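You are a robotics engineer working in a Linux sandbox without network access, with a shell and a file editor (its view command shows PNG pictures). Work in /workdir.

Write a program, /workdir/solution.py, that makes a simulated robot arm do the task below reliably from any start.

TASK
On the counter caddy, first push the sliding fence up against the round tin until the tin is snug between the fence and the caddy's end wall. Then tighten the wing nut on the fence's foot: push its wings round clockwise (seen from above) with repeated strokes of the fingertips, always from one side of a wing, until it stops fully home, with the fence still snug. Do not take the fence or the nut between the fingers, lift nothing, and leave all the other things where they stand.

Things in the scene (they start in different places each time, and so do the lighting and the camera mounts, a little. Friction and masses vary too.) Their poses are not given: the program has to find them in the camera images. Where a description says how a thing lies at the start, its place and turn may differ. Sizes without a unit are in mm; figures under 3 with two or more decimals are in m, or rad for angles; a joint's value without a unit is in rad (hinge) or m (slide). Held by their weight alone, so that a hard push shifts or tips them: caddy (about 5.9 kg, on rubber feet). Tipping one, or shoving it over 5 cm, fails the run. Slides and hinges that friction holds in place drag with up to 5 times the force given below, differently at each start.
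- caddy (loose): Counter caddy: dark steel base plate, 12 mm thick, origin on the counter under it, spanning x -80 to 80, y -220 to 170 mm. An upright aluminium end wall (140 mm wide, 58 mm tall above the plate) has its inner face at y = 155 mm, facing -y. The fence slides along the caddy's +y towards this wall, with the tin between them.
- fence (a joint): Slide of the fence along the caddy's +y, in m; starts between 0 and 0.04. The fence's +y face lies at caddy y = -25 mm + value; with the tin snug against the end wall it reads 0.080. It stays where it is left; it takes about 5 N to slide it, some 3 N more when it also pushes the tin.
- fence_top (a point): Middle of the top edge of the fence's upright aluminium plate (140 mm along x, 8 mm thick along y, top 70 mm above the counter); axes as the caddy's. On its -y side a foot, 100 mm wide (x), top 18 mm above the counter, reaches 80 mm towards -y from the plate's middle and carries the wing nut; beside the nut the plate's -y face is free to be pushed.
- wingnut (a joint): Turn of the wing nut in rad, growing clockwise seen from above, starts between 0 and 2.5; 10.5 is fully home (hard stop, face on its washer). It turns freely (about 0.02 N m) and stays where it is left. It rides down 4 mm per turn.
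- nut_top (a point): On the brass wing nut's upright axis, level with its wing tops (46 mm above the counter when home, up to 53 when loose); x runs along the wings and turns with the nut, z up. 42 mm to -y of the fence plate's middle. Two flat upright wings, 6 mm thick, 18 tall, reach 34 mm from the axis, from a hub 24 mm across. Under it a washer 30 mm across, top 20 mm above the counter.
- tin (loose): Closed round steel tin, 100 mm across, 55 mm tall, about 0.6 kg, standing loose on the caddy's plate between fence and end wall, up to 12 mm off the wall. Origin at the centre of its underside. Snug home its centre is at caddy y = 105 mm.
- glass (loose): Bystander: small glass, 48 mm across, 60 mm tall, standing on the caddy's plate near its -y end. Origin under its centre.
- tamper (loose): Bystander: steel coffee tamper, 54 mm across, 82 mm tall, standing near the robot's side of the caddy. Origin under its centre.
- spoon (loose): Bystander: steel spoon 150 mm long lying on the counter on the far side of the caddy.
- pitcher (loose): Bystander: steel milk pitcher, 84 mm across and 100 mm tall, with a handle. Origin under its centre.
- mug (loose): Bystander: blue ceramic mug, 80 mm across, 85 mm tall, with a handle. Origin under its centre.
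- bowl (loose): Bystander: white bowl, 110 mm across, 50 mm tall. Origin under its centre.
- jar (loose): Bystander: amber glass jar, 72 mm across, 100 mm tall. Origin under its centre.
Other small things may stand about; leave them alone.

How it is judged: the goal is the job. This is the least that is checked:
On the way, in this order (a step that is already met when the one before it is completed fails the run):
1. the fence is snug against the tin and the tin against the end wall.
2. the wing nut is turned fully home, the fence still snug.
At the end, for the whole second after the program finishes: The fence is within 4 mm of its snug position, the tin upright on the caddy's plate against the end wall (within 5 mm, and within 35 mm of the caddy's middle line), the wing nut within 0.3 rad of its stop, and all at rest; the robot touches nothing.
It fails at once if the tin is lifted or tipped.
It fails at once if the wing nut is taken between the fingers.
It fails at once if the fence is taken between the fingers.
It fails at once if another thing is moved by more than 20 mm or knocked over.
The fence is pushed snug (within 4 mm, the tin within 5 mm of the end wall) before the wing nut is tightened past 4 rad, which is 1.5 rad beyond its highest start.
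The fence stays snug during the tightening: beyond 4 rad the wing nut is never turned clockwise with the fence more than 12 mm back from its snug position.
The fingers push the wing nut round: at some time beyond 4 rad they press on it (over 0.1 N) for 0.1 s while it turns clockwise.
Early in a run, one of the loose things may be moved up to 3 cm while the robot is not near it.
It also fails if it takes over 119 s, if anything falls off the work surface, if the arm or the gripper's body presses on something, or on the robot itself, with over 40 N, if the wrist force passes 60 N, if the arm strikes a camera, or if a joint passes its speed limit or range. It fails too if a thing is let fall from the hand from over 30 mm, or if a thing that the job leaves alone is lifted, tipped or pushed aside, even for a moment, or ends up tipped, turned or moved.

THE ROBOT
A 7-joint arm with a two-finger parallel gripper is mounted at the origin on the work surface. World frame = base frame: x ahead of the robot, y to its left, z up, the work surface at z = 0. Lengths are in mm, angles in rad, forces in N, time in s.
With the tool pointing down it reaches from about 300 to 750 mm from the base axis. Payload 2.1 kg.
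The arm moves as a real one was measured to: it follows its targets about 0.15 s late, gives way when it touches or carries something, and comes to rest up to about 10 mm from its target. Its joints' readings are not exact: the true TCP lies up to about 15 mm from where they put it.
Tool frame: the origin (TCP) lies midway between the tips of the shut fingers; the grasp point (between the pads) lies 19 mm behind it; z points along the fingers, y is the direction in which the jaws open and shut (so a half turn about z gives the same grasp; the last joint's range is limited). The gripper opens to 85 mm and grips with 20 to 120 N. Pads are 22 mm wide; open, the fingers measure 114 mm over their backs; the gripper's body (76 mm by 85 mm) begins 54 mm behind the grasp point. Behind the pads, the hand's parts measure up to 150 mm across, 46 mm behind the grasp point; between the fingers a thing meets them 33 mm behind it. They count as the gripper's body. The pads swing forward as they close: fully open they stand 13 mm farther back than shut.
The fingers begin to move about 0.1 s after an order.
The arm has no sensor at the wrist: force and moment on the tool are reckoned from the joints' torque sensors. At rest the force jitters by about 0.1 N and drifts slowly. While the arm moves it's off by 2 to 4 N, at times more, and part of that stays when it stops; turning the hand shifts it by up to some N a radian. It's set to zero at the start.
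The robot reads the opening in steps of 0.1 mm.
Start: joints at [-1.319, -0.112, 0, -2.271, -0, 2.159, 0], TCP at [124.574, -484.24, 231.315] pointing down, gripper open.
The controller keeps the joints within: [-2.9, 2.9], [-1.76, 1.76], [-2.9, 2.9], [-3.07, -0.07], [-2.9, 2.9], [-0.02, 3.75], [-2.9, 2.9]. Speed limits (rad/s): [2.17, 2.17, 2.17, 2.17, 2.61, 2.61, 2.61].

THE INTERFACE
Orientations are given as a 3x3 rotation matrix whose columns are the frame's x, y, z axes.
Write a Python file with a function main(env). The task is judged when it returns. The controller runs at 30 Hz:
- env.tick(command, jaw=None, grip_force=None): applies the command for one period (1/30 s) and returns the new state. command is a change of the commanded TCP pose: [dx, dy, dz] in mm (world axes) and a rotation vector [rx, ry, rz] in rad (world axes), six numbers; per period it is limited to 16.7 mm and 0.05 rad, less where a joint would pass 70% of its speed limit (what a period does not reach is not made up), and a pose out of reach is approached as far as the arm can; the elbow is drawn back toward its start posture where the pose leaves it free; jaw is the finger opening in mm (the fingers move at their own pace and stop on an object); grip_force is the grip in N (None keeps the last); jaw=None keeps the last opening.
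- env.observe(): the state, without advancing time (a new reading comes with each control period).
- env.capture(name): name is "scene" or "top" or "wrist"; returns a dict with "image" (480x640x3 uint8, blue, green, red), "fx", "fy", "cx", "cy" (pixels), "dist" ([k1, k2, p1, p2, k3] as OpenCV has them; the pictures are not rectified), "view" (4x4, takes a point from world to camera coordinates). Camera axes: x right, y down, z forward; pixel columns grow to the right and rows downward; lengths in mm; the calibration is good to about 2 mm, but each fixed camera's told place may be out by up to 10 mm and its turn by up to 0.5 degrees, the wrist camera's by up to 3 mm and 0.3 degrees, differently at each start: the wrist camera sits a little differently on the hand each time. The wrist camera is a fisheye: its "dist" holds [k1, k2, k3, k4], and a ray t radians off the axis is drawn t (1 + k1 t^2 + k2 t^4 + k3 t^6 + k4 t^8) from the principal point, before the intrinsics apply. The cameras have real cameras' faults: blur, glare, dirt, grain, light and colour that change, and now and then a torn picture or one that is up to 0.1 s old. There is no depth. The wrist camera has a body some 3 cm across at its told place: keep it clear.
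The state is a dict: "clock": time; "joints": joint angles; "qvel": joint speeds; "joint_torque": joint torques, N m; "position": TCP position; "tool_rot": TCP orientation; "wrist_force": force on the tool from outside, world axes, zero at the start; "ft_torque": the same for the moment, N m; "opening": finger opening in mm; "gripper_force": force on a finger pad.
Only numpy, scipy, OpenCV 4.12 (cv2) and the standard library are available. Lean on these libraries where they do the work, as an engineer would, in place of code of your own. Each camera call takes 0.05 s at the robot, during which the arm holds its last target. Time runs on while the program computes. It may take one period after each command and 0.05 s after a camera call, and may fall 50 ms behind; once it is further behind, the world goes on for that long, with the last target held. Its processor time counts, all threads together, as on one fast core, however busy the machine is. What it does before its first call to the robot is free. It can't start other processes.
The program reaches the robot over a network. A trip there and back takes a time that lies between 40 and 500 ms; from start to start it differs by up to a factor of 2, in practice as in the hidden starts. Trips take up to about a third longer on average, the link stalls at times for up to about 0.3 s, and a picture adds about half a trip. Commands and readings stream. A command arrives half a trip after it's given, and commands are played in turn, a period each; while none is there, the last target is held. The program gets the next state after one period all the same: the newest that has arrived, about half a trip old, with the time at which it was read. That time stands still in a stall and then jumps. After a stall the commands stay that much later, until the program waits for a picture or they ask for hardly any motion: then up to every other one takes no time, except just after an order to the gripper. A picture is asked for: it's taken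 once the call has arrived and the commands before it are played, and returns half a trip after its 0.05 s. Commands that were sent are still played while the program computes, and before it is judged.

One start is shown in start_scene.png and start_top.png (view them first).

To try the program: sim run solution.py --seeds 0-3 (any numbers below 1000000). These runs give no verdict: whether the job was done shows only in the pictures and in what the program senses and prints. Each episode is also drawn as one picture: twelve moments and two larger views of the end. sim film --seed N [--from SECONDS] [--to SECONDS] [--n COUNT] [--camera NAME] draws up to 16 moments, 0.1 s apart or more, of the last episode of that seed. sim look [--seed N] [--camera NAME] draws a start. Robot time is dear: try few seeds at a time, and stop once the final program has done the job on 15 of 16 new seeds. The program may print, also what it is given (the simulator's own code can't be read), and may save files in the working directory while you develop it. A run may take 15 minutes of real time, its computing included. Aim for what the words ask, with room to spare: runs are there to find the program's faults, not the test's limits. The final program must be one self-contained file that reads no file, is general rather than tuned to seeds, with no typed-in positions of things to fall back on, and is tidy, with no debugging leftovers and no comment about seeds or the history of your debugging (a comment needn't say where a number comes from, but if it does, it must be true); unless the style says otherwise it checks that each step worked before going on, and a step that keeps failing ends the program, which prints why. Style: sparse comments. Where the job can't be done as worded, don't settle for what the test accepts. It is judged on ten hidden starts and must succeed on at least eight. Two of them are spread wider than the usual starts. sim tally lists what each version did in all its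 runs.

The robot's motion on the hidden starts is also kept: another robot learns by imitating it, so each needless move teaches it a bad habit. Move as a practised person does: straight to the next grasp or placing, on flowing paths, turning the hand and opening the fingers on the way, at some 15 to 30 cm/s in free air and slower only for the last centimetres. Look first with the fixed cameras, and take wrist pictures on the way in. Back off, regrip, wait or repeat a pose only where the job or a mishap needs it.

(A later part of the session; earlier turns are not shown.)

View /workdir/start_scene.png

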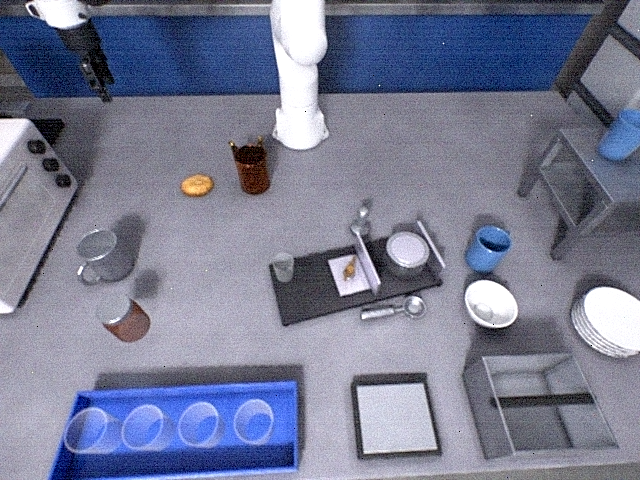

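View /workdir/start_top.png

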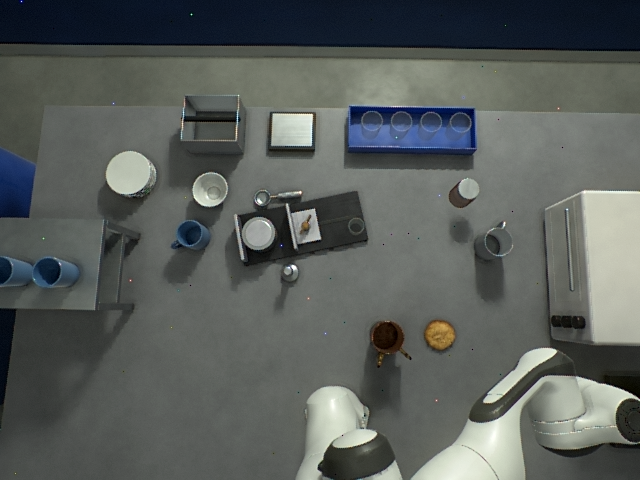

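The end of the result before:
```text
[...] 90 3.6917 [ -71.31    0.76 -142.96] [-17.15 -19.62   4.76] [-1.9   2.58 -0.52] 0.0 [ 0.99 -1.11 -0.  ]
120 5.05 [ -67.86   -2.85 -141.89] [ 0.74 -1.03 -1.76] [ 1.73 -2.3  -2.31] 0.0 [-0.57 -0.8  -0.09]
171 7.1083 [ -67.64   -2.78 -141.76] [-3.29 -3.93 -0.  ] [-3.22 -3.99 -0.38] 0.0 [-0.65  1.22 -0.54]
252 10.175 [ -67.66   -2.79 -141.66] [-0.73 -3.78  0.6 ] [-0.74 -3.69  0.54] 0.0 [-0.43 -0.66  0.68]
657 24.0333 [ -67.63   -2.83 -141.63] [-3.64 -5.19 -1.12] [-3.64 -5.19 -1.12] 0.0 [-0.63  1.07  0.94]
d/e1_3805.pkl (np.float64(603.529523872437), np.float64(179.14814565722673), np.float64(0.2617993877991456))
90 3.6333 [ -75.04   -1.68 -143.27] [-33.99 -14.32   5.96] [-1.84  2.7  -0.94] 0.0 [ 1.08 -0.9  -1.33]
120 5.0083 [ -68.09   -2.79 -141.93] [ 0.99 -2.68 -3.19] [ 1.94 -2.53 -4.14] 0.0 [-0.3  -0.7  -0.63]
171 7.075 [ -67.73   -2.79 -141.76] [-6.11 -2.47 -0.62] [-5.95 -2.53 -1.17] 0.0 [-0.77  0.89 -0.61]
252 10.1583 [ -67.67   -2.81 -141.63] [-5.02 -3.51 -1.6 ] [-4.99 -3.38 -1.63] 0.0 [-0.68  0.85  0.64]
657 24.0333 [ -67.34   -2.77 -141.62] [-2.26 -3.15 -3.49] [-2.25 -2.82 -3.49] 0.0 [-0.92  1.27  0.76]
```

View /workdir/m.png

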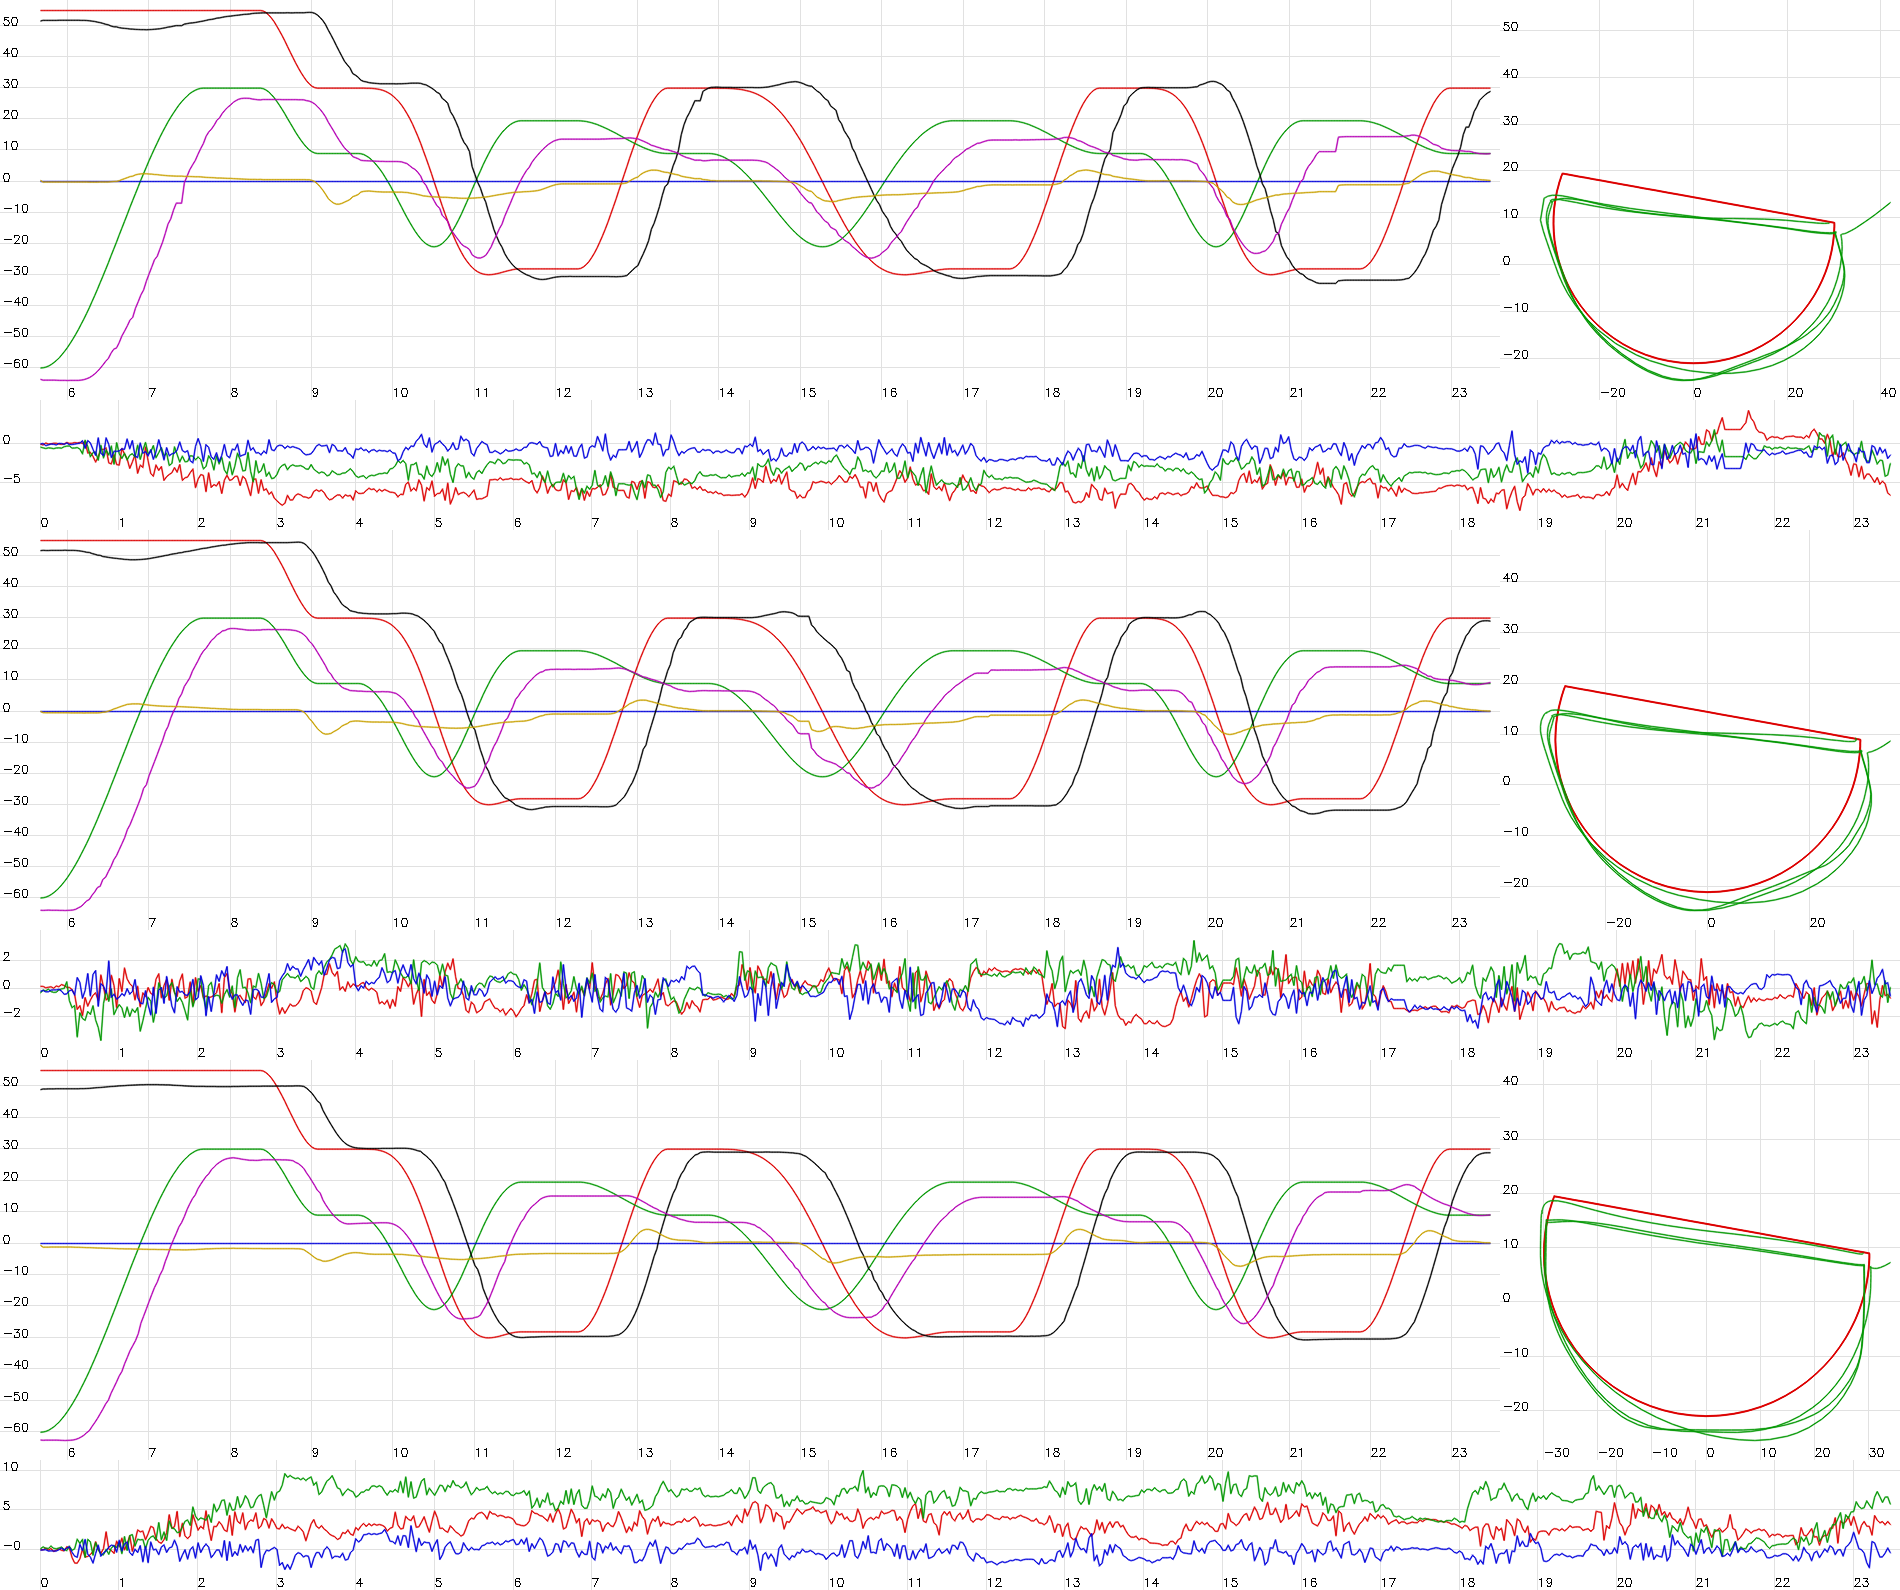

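```bash
cd /workdir; cat > t4.py <<'E'
import pickle,glob,cv2,numpy as np
rows=[]
for f in sorted(glob.glob('d/e1_*')):
    d=pickle.load(open(f,'rb')); rows.append(np.hstack([cv2.resize((255*(d['pics'][i][0]['image'][270:380,230:390]/255.)**.6).astype(np.uint8),None,fx=4,fy=4,interpolation=cv2.INTER_CUBIC) for i in (1,3,4)]))
cv2.imwrite('m.png',np.vstack(rows))
E
python3 t4.py; sim film --seed 2 --from 8 --to 12 --n 4 --camera scene
```

View /workdir/m.png

View /workdir/pics/film_13_2.png

```text
picture: /workdir/pics/part_0_2.png
```

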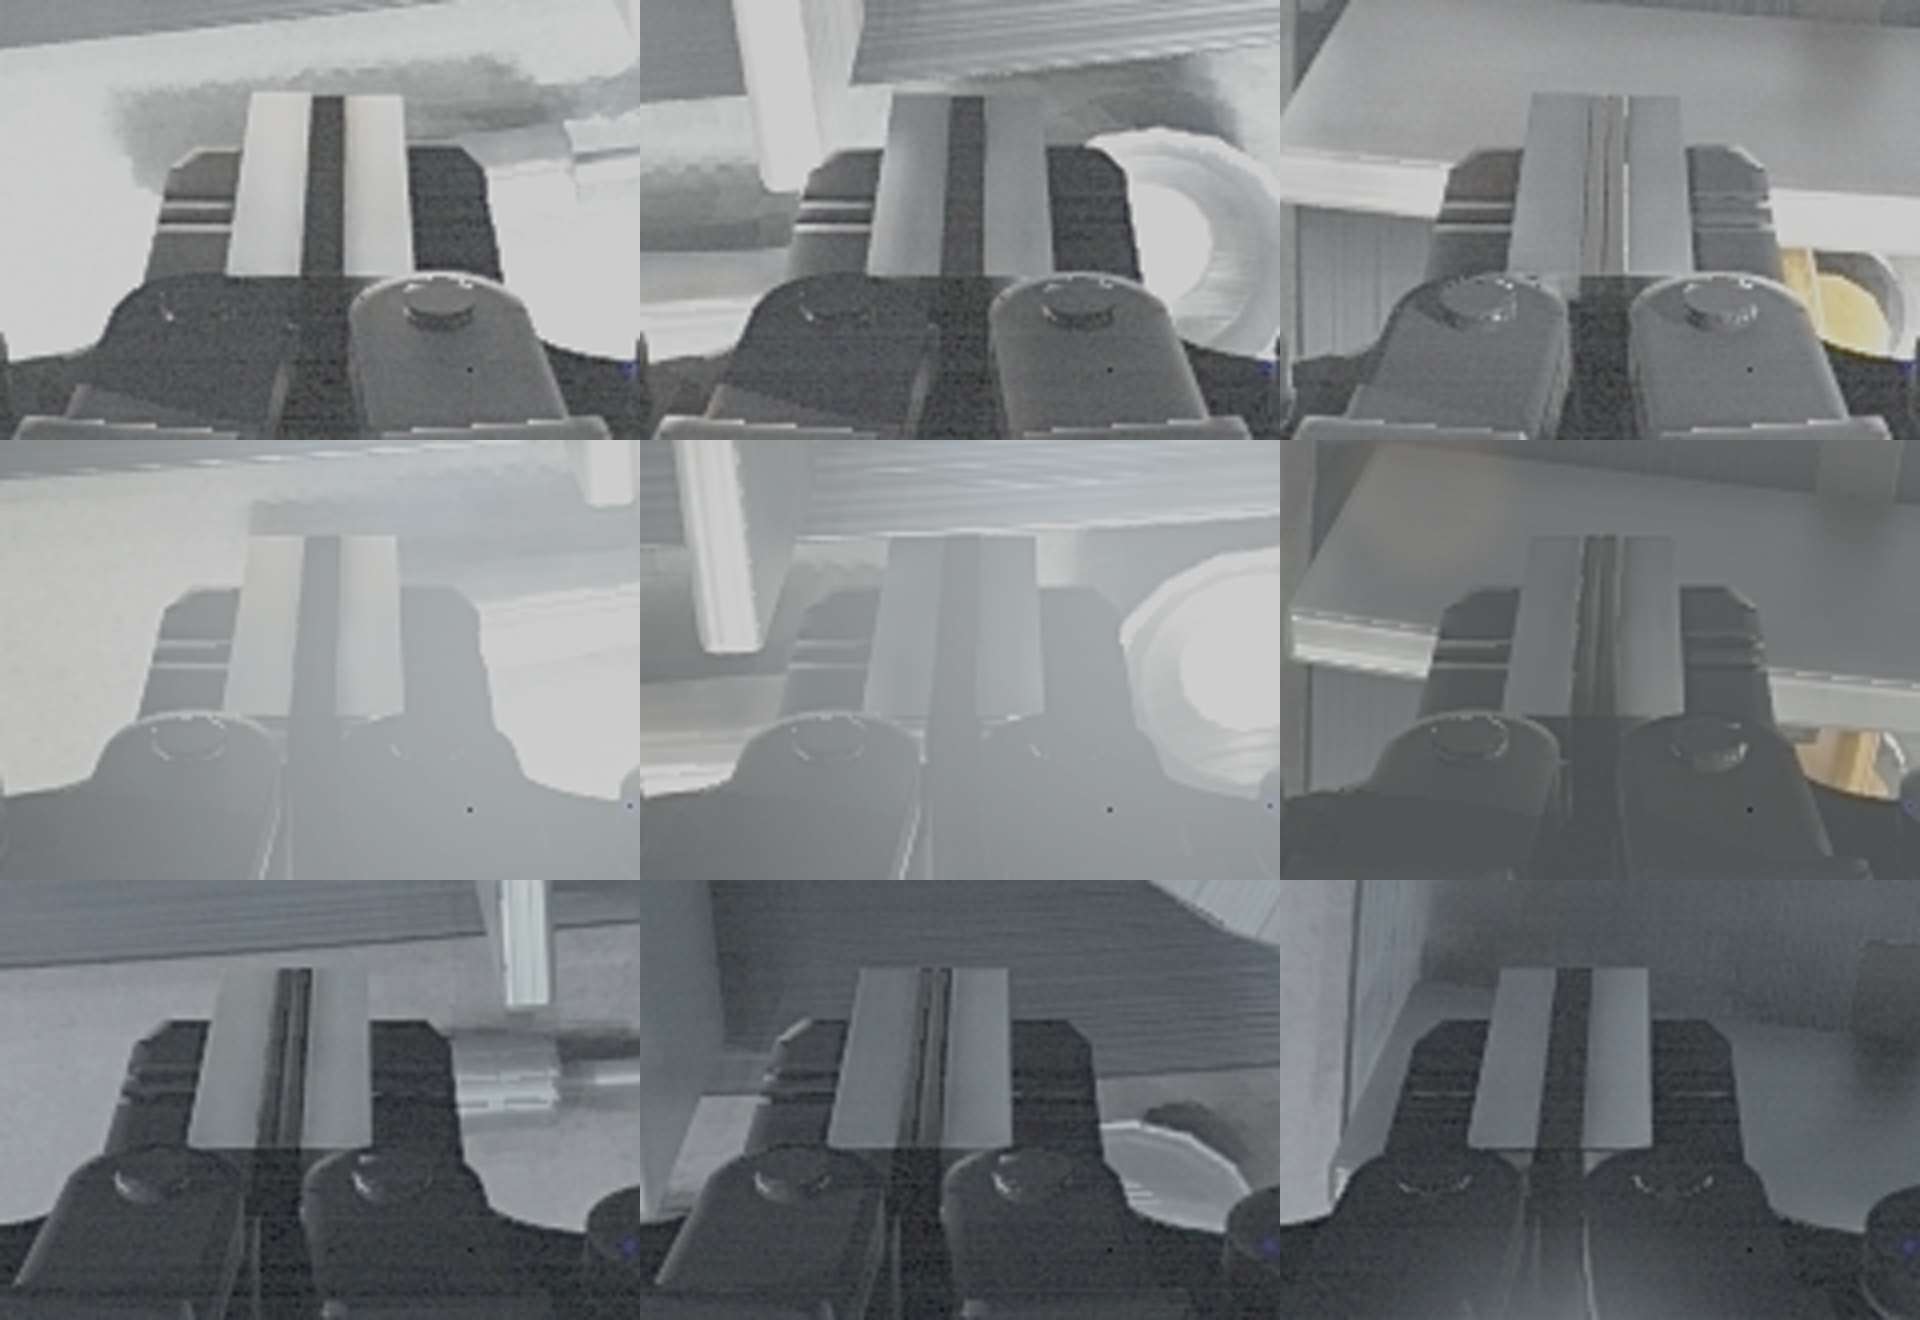

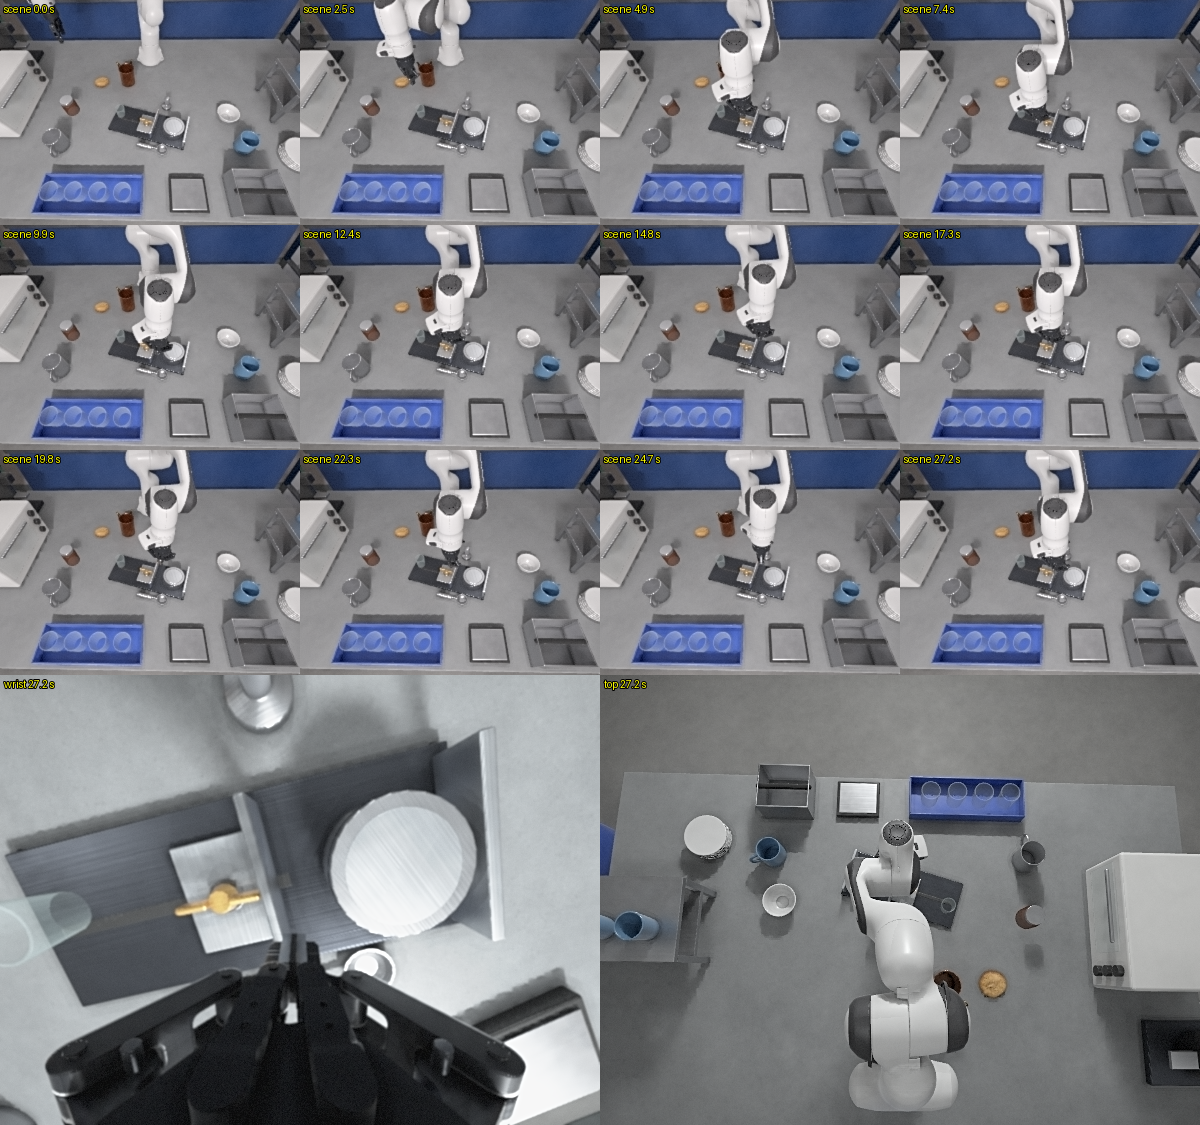

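```bash
cd /workdir; cat > p_vis.py <<'E'
"""Push the caddy's fence snug, then stroke its wing nut home with the shut fingertips.

The work frame has the caddy's axes and its origin on the counter under the nut's axis.
"""
from collections import deque
from dataclasses import dataclass

import cv2
import numpy as np
from scipy.interpolate import BSpline
from scipy.optimize import least_squares
from scipy.spatial.transform import Rotation

DT = 1 / 30

FENCE_BACK, FENCE_FRONT = 38.0, 46.0
TIN_RADIUS = 50.0
WALL = FENCE_FRONT + 2 * TIN_RADIUS
HOME_TURN = 10.5

# Pose of the work frame, the fence's way still to go, and the tin's offset from its snug place.
X, Y, Z, YAW, TILT_X, TILT_Y, GAP, TIN_X, TIN_Y = range(9)
FENCE, CADDY, TIN = range(3)

HAND_OUTLINE = np.array([(0, 480), (0, 405), (195, 332), (245, 332), (258, 280), (365, 280),
                         (378, 332), (425, 332), (640, 415), (640, 480)], np.int32)


class Failure(Exception):
    pass


def turn_z(angle):
    c, s = np.cos(angle), np.sin(angle)
    return np.array([[c, -s, 0], [s, c, 0], [0, 0, 1]])


def polar(radius, angle):
    return radius * np.cos(angle), radius * np.sin(angle)


def frame_rotation(scene):
    return Rotation.from_rotvec([scene[TILT_X], scene[TILT_Y], 0]).as_matrix() @ turn_z(scene[YAW])


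def to_world(scene, points):
    return np.asarray(points, float) @ frame_rotation(scene).T + scene[:3]


def to_work(scene, points):
    return (points - scene[:3]) @ frame_rotation(scene)


# ---------------------------------------------------------------- perception

class Picture:
    def __init__(self, shot):
        self.shot = shot
        self.view = np.array(shot["view"], float)
        self.fisheye = len(shot["dist"]) == 4
        colour = cv2.medianBlur(shot["image"], 3).astype(np.float32)
        self.grey = np.log(cv2.GaussianBlur(colour.mean(2), (0, 0), 0.8) + 20)
        blue, green, red = cv2.split(colour)
        yellow = ((red + green) / 2 - blue) / (red + green + 40)
        self.yellow = cv2.GaussianBlur(yellow - np.median(yellow[::4, ::4]), (0, 0), 0.8)
        self.free = np.ones(self.grey.shape, np.float32)
        if self.fisheye:
            cv2.fillPoly(self.free, [HAND_OUTLINE], 0)

    def pixels(self, points):
        """Project points given in camera coordinates."""
        x, y, z = np.moveaxis(points, -1, 0)
        shot, k = self.shot, self.shot["dist"]
        if self.fisheye:
            r = np.hypot(x, y) + 1e-9
            t = np.arctan2(r, z)
            scale = t * np.polyval([k[3], k[2], k[1], k[0], 1], t * t) / r
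            u, v = x * scale, y * scale
        else:
            x, y = x / z, y / z
            r2 = np.minimum(x * x + y * y, 1.5)
            scale = np.polyval([k[4], k[1], k[0], 1], r2)
            u = x * scale + 2 * k[2] * x * y + k[3] * (r2 + 2 * x * x)
            v = y * scale + 2 * k[3] * x * y + k[2] * (r2 + 2 * y * y)
        return np.stack([shot["fx"] * u + shot["cx"], shot["fy"] * v + shot["cy"]], -1)

    def project(self, points):
        return self.pixels(points @ self.view[:3, :3].T + self.view[:3, 3])

    def eye(self):
        return np.linalg.inv(self.view)[:3, 3]

    def plan_view(self, layer, xs, ys, height):
        gx, gy = np.meshgrid(xs, ys)
        return sample(layer, self.project(np.dstack([gx, gy, np.full_like(gx, height)])))


def sample(layer, uv, border=cv2.BORDER_REPLICATE):
    grid = uv.reshape(-1, uv.shape[-2], 2).astype(np.float32)
    return cv2.remap(layer, grid, None, cv2.INTER_LINEAR, borderMode=border).reshape(uv.shape[:-1])


def outline_model():
    """Short pieces of edge, five points each, with the direction towards their brighter side."""
    points, bright, part = [], [], []

    def edge(owner, z, a, b, side):
        pieces = max(1, round(np.hypot(b[0] - a[0], b[1] - a[1]) / 18))
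        for piece in np.linspace((*a, z), (*b, z), 5 * pieces).reshape(pieces, 5, 3):
            points.append(piece)
            bright.append([(*side, 0)] * 5)
            part.append(owner)

    for s in (-1, 1):
        edge(FENCE, 18, (50 * s, -35), (50 * s, 30), (-s, 0))
        edge(FENCE, 18, (47 * s, -38), (5 * s, -38), (0, 1))
        edge(FENCE, 70, (-66, 42 + 3.7 * s), (66, 42 + 3.7 * s), (0, -s))
        edge(FENCE, 70, (70 * s, 40), (70 * s, 44), (-s, 0))
        edge(CADDY, 12, (80 * s, -225), (80 * s, 140), (s, 0))
        edge(CADDY, 70, (-66, WALL + 4 + 3.7 * s), (66, WALL + 4 + 3.7 * s), (0, -s))
    edge(CADDY, 12, (-76, -229), (76, -229), (0, -1))
    for angles in np.linspace(0, 2 * np.pi, 100, endpoint=False).reshape(20, 5):
        out = np.column_stack([np.cos(angles), np.sin(angles), np.zeros(5)])
        points.append(TIN_RADIUS * out + (0, WALL - TIN_RADIUS, 66))
        bright.append(-out)
        part.append(TIN)
    return np.array(points), np.array(bright, float), np.array(part)


EDGE_POINTS, EDGE_BRIGHT, EDGE_PART = outline_model()


def edge_points(scene):
    shift = np.array([(0, 0, 0), (0, scene[GAP], 0), (scene[TIN_X], scene[GAP] + scene[TIN_Y], 0)])
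    return EDGE_POINTS + shift[EDGE_PART, None]


def edge_pixels(picture, scene, chosen=slice(None)):
    """Pixels of the edges and their unit normals, pointing to the brighter side."""
    points = edge_points(scene)[chosen]
    bright = EDGE_BRIGHT[chosen]
    along = np.cross(bright, (0, 0, 1))
    uv, ahead = picture.project(to_world(scene, [points, points + along]))
    normal = (ahead - uv)[..., ::-1] * (1, -1)
    return uv, normal / np.linalg.norm(normal, axis=-1, keepdims=True)


def edge_contrast(picture, uv, normal, reach):
    step = sample(picture.grey, uv + reach * normal) - sample(picture.grey, uv - reach * normal)
    return step * sample(picture.free, uv, cv2.BORDER_CONSTANT)


def best_outline(picture, scenes, part, reach):
    def score(scene):
        contrast = edge_contrast(picture, *edge_pixels(picture, scene, EDGE_PART == part), reach)
        return np.tanh(contrast.mean(1) / 0.25).sum()
    return max(scenes, key=score)


def varied(scene, index, values):
    scenes = np.tile(scene, (len(values), 1))
    scenes[:, index] = values
    return scenes


def fit_outline(picture, prior, spread, windows=(7, 4, 2.5)):
    """Refine the scene on the picture's edges; also return each part's share of edges found."""
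    scene = prior.copy()
    for window in windows:
        uv, normal = edge_pixels(picture, scene)
        offsets = np.arange(-window, window + 0.1, 0.25)
        across = uv + offsets[:, None, None, None] * normal
        contrast = edge_contrast(picture, across, normal, 1.0).mean(2)
        peak = (contrast * np.exp(-0.5 * (offsets / window) ** 2)[:, None]).argmax(0)
        strength = contrast[peak, np.arange(len(peak))]
        visible = sample(picture.free, uv, cv2.BORDER_CONSTANT).min(1) > 0.99
        found = visible & (strength > 0.03) & (peak > 0) & (peak < len(offsets) - 1)
        weight = np.sqrt(np.minimum(strength[found] / 0.15, 1))
        n = normal[found, 2]
        target = uv[found, 2] + offsets[peak[found], None] * n

        def miss(s):
            return ((picture.project(to_world(s, edge_points(s)[found, 2])) - target) * n).sum(1)

        def cost(s):
            d = miss(s)
            return np.r_[weight * d / (1 + (4 * d / window) ** 2) ** 0.35, (s - prior) / spread]

        scene = least_squares(cost, scene, x_scale=spread, method="lm", max_nfev=50, xtol=1e-3).x
    good = EDGE_PART[found][np.abs(miss(scene)) < 1.5]
    seen = np.bincount(EDGE_PART[visible], minlength=3)
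    return scene, np.bincount(good, minlength=3) / np.maximum(seen, 5)


def caddy_templates(step):
    gx, gy = np.meshgrid(*[np.arange(-54, 55) * step] * 2)
    for yaw in np.radians(np.arange(-60, 61, 4)):
        x = gx * np.cos(yaw) + gy * np.sin(yaw)
        y = gy * np.cos(yaw) - gx * np.sin(yaw) - 50
        plate = (abs(x) < 80) & (y > -220) & (y < 170)
        rim = (abs(x) < 105) & (y > -245) & (y < 195) & ~plate
        from_tin = np.hypot(x, y - 100)
        bright = rim | (from_tin < 42) | ((abs(x) < 45) & (y > -70) & (y < -25))
        dark = plate & (from_tin > 62) & ~((abs(x) < 60) & (y > -115) & (y < 25)) & (y < 145)
        yield yaw, (bright / bright.sum() - dark / dark.sum()).astype(np.float32)


PLAN_STEP = 5.0
TEMPLATES = list(caddy_templates(PLAN_STEP))


def find_caddy(picture):
    """Rough work frame from a fixed camera: a dark plate with something brass near its middle."""
    xs, ys = np.arange(60, 1050, PLAN_STEP), np.arange(-720, 720, PLAN_STEP)
    grey = picture.plan_view(picture.grey, xs, ys, 15)
    yellow = cv2.blur(picture.plan_view(picture.yellow, xs, ys, 42), (5, 5))
    half = len(TEMPLATES[0][1]) // 2
    brass = np.minimum(cv2.dilate(yellow, np.ones((11, 11))), 0.1)[half:-half, half:-half]
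    matches = []
    for yaw, template in TEMPLATES:
        match = cv2.matchTemplate(grey, template, cv2.TM_CCORR) + 4 * brass
        _, score, _, (i, j) = cv2.minMaxLoc(match)
        matches.append((score, xs[i + half], ys[j + half], yaw))
    score, x, y, yaw = max(matches)
    return np.array([x, y, 0, yaw, 0, 0, 60, 0, -5]), score


def find_hub(picture, scene, reach=75):
    offsets = np.arange(-reach, reach + 1.0)
    yellow = picture.plan_view(picture.yellow * picture.free, scene[X] + offsets,
                               scene[Y] + offsets, scene[Z] + 44)
    _, strength, _, (i, j) = cv2.minMaxLoc(cv2.GaussianBlur(np.minimum(yellow, 0.12), (0, 0), 9))
    return scene[:2] + (offsets[i], offsets[j]), strength


def locate(picture, rough):
    """The whole scene from a wrist picture taken high enough to show all of the caddy."""
    scene = rough.copy()
    scene[:2], _ = find_hub(picture, rough)
    ray = scene[:3] + (0, 0, 44) - picture.eye()
    guesses = [s for dz in np.arange(-21, 22, 7) for s in varied(
        np.r_[scene[:3] + ray * dz / ray[2], scene[3:]], YAW, scene[YAW] + np.radians(np.arange(-12, 13, 2)))]
    scene = best_outline(picture, guesses, FENCE, 4)
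    scene = best_outline(picture, varied(scene, GAP, np.arange(-6, 90, 1.5)), CADDY, 2.5)
    places = [(x, y) for x in np.arange(-42, 43, 4) for y in np.arange(-scene[GAP] - 3, 4, 4)]
    scene = best_outline(picture, varied(scene, [TIN_X, TIN_Y], places), TIN, 4)
    return fit_outline(picture, scene, np.array([10, 10, 10, 0.1, 0.006, 0.006, 10, 10, 10]))


def wing_angle(picture, scene, top):
    """Direction of the wings in the work frame, modulo pi, and how much of them is seen as brass."""
    corners = np.array([(x, y, z) for x in (10, 33) for y in (-3, 3) for z in (top - 17, top - 1)])
    centre = picture.project(to_world(scene, (0, 0, top - 9)))
    size = 160
    patch = [cv2.getRectSubPix(layer, (2 * size + 1,) * 2, tuple(centre))
             for layer in (picture.yellow, picture.free)]
    brass = np.clip((patch[0] - 0.03) / 0.04, 0, 1)
    angles = np.radians(np.arange(0, 180, 1.5))
    scores = []
    for angle in angles:
        mask = np.zeros(brass.shape, np.uint8)
        for wing in (angle, angle + np.pi):
            uv = picture.project(to_world(scene, corners @ turn_z(wing).T)) - centre + size
            cv2.fillConvexPoly(mask, cv2.convexHull(np.int32(uv * 16)), 1, shift=4)
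        area = cv2.mean(patch[1], mask)[0]
        scores.append(cv2.mean(brass * patch[1], mask)[0] / max(area, 0.3))
    scores = np.array(scores)
    weight = np.maximum(scores - 0.8 * scores.max(), 0)
    return np.angle(weight @ np.exp(2j * angles)) / 2, scores.max()
E
cat > ov.py <<'E'
def overlay(pic,scene,w=None,top=50):
    im=cv2.resize(pic.shot['image'],None,fx=1.5,fy=1.5)
    uv,n=edge_pixels(pic,scene)
    f=lambda p:tuple(np.int32(((p+.5)*1.5-.5)*8).tolist())
    for p,q in zip(uv.reshape(-1,2)[::2],n.reshape(-1,2)[::2]):
        cv2.circle(im,f(p),7,(0,0,255),-1,cv2.LINE_AA,3)
    for p,q in zip(uv[::4,2],n[::4,2]): cv2.line(im,f(p),f(p+4*q),(0,255,0),1,cv2.LINE_AA,3)
    if w is not None:
        a,b=pic.project(to_world(scene,[(*polar(34,w),top),(*polar(-34,w),top)]));cv2.line(im,f(a),f(b),(255,0,0),1,cv2.LINE_AA,3)
    return im
E
cat > t5.py <<'E'
exec(open('p_vis.py').read());exec(open('ov.py').read())
import pickle,glob,time
np.set_printoptions(precision=3,suppress=True,linewidth=200)
for f in sorted(glob.glob('d/cap*')):
    d=pickle.load(open(f,'rb')); t=time.time()
    print(f,[ (r[[0,1,3]],round(s,2)) for r,s in [find_caddy(Picture(d[n])) for n in ('top','scene')]],time.time()-t)
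rows=[]
for f in sorted(glob.glob('d/e1_*')):
    d=pickle.load(open(f,'rb')); r,_=find_caddy(Picture(d['top'])); row=[]
    for i in range(4):
        t=time.time();p=Picture(d['pics'][i][0]); s,q=locate(p,r);t1=time.time(); w,b=wing_angle(p,s,51)
        print(s,q,np.degrees(w),b,round(t1-t,2),round(time.time()-t1,2))
        if i in(0,3): row.append(overlay(p,s,w))
    rows.append(np.hstack(row))
cv2.imwrite('m.png',np.vstack(rows))
E
python3 t5.py
```

View /workdir/m.png

```text
d/cap0_1246.pkl [(array([530.   , -60.   ,  -0.419]), 0.96), (array([515.   , -55.   ,  -0.279]), 1.04)] 0.21462082862854004
d/cap1_3805.pkl [(array([620.   , 130.   ,   0.279]), 0.85), (array([630.   , 130.   ,   0.349]), 0.89)] 0.15172600746154785
d/cap2_1938.pkl [(array([615.  , -55.  ,   0.07]), 1.09), (array([615.  , -40.  ,   0.14]), 1.02)] 0.15446138381958008
d/cap3_193.pkl [(array([540.   , -20.   ,  -0.349]), 1.04), (array([530.   , -15.   ,  -0.209]), 1.1)] 0.15955495834350586
d/cap4_2390.pkl [(array([500.   ,  15.   ,  -0.349]), 1.0), (array([505.   ,  15.   ,  -0.279]), 1.04)] 0.18158960342407227
d/cap5_1916.pkl [(array([510.  , -20.  ,  -0.14]), 0.97), (array([520.  , -25.  ,  -0.14]), 0.94)] 0.18372416496276855
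d/cap6_309.pkl [(array([515.  ,  15.  ,  -0.07]), 1.14), (array([525.  ,  25.  ,  -0.07]), 1.03)] 0.15767335891723633
d/cap7_1386.pkl [(array([615.  , 165.  ,   0.14]), 0.96), (array([625.   , 170.   ,   0.209]), 0.85)] 0.1599278450012207
d/cap8_1671.pkl [(array([505.   , 135.   ,  -0.209]), 1.03), (array([505.  , 145.  ,  -0.14]), 0.99)] 0.15174055099487305
d/cap9_3087.pkl [(array([575.  , -40.  ,   0.14]), 0.85), (array([570.   , -40.   ,   0.209]), 1.09)] 0.16521573066711426
[538.885 -61.725   4.412  -0.326  -0.009  -0.005  49.923   5.909  -0.87 ] [0.821 0.724 1.   ] -75.33105734181802 0.6670236885669607 0.2 0.05
[538.547 -61.832   4.663  -0.324  -0.01   -0.005  50.463   6.262  -1.403] [0.857 0.758 1.   ] -75.64668106898425 0.6609334735715753 0.17 0.05
[537.291 -60.954   4.141  -0.323  -0.009  -0.005  50.804   5.496  -1.184] [0.75  0.767 0.9  ] -75.284297854792 0.6018628378410068 0.17 0.07
[539.623 -60.352   4.925  -0.322  -0.007  -0.006  50.671   6.242  -1.44 ] [0.96  0.804 1.   ] -77.46936739549727 0.9281282449714466 0.18 0.05
[551.522 -21.625   2.366  -0.276  -0.002  -0.005  45.597   0.892  -2.941] [0.821 0.707 1.   ] 87.03017885500691 0.33125418821489144 0.18 0.06
[551.013 -21.64    2.626  -0.273  -0.002  -0.005  45.534   1.46   -2.977] [0.893 0.71  1.   ] 87.95266182170276 0.7946448119328258 0.16 0.05
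[549.721 -21.061   1.946  -0.272  -0.006  -0.004  45.468   0.747  -2.441] [0.821 0.86  0.917] 87.52172590356994 0.8536394251691121 0.16 0.05
[551.723 -20.227   2.826  -0.271   0.001  -0.006  46.059   1.288  -3.786] [0.962 0.8   1.   ] 87.51107576521545 0.8466744962818467 0.17 0.05
[638.604 122.779   3.616   0.328  -0.01   -0.006  50.185  -5.738  -7.015] [0.96  0.789 1.   ] -87.65330233860226 0.8933518376589178 0.17 0.05
[638.073 122.605   4.76    0.329  -0.011  -0.007  49.496  -5.744  -6.821] [1.    0.754 1.   ] -87.74697280165016 0.8915937868400852 0.17 0.05
[636.498 123.198   4.481   0.331  -0.011  -0.007  46.457  -5.83   -3.606] [0.952 0.805 1.   ] -87.71385823731872 0.8616868999535062 0.17 0.05
[638.997 118.606 -17.535   0.323   0.002   0.001  69.426  -4.253  -8.634] [0.667 0.2   0.4  ] -84.77519488229464 0.6741885841973456 0.21 0.05
```

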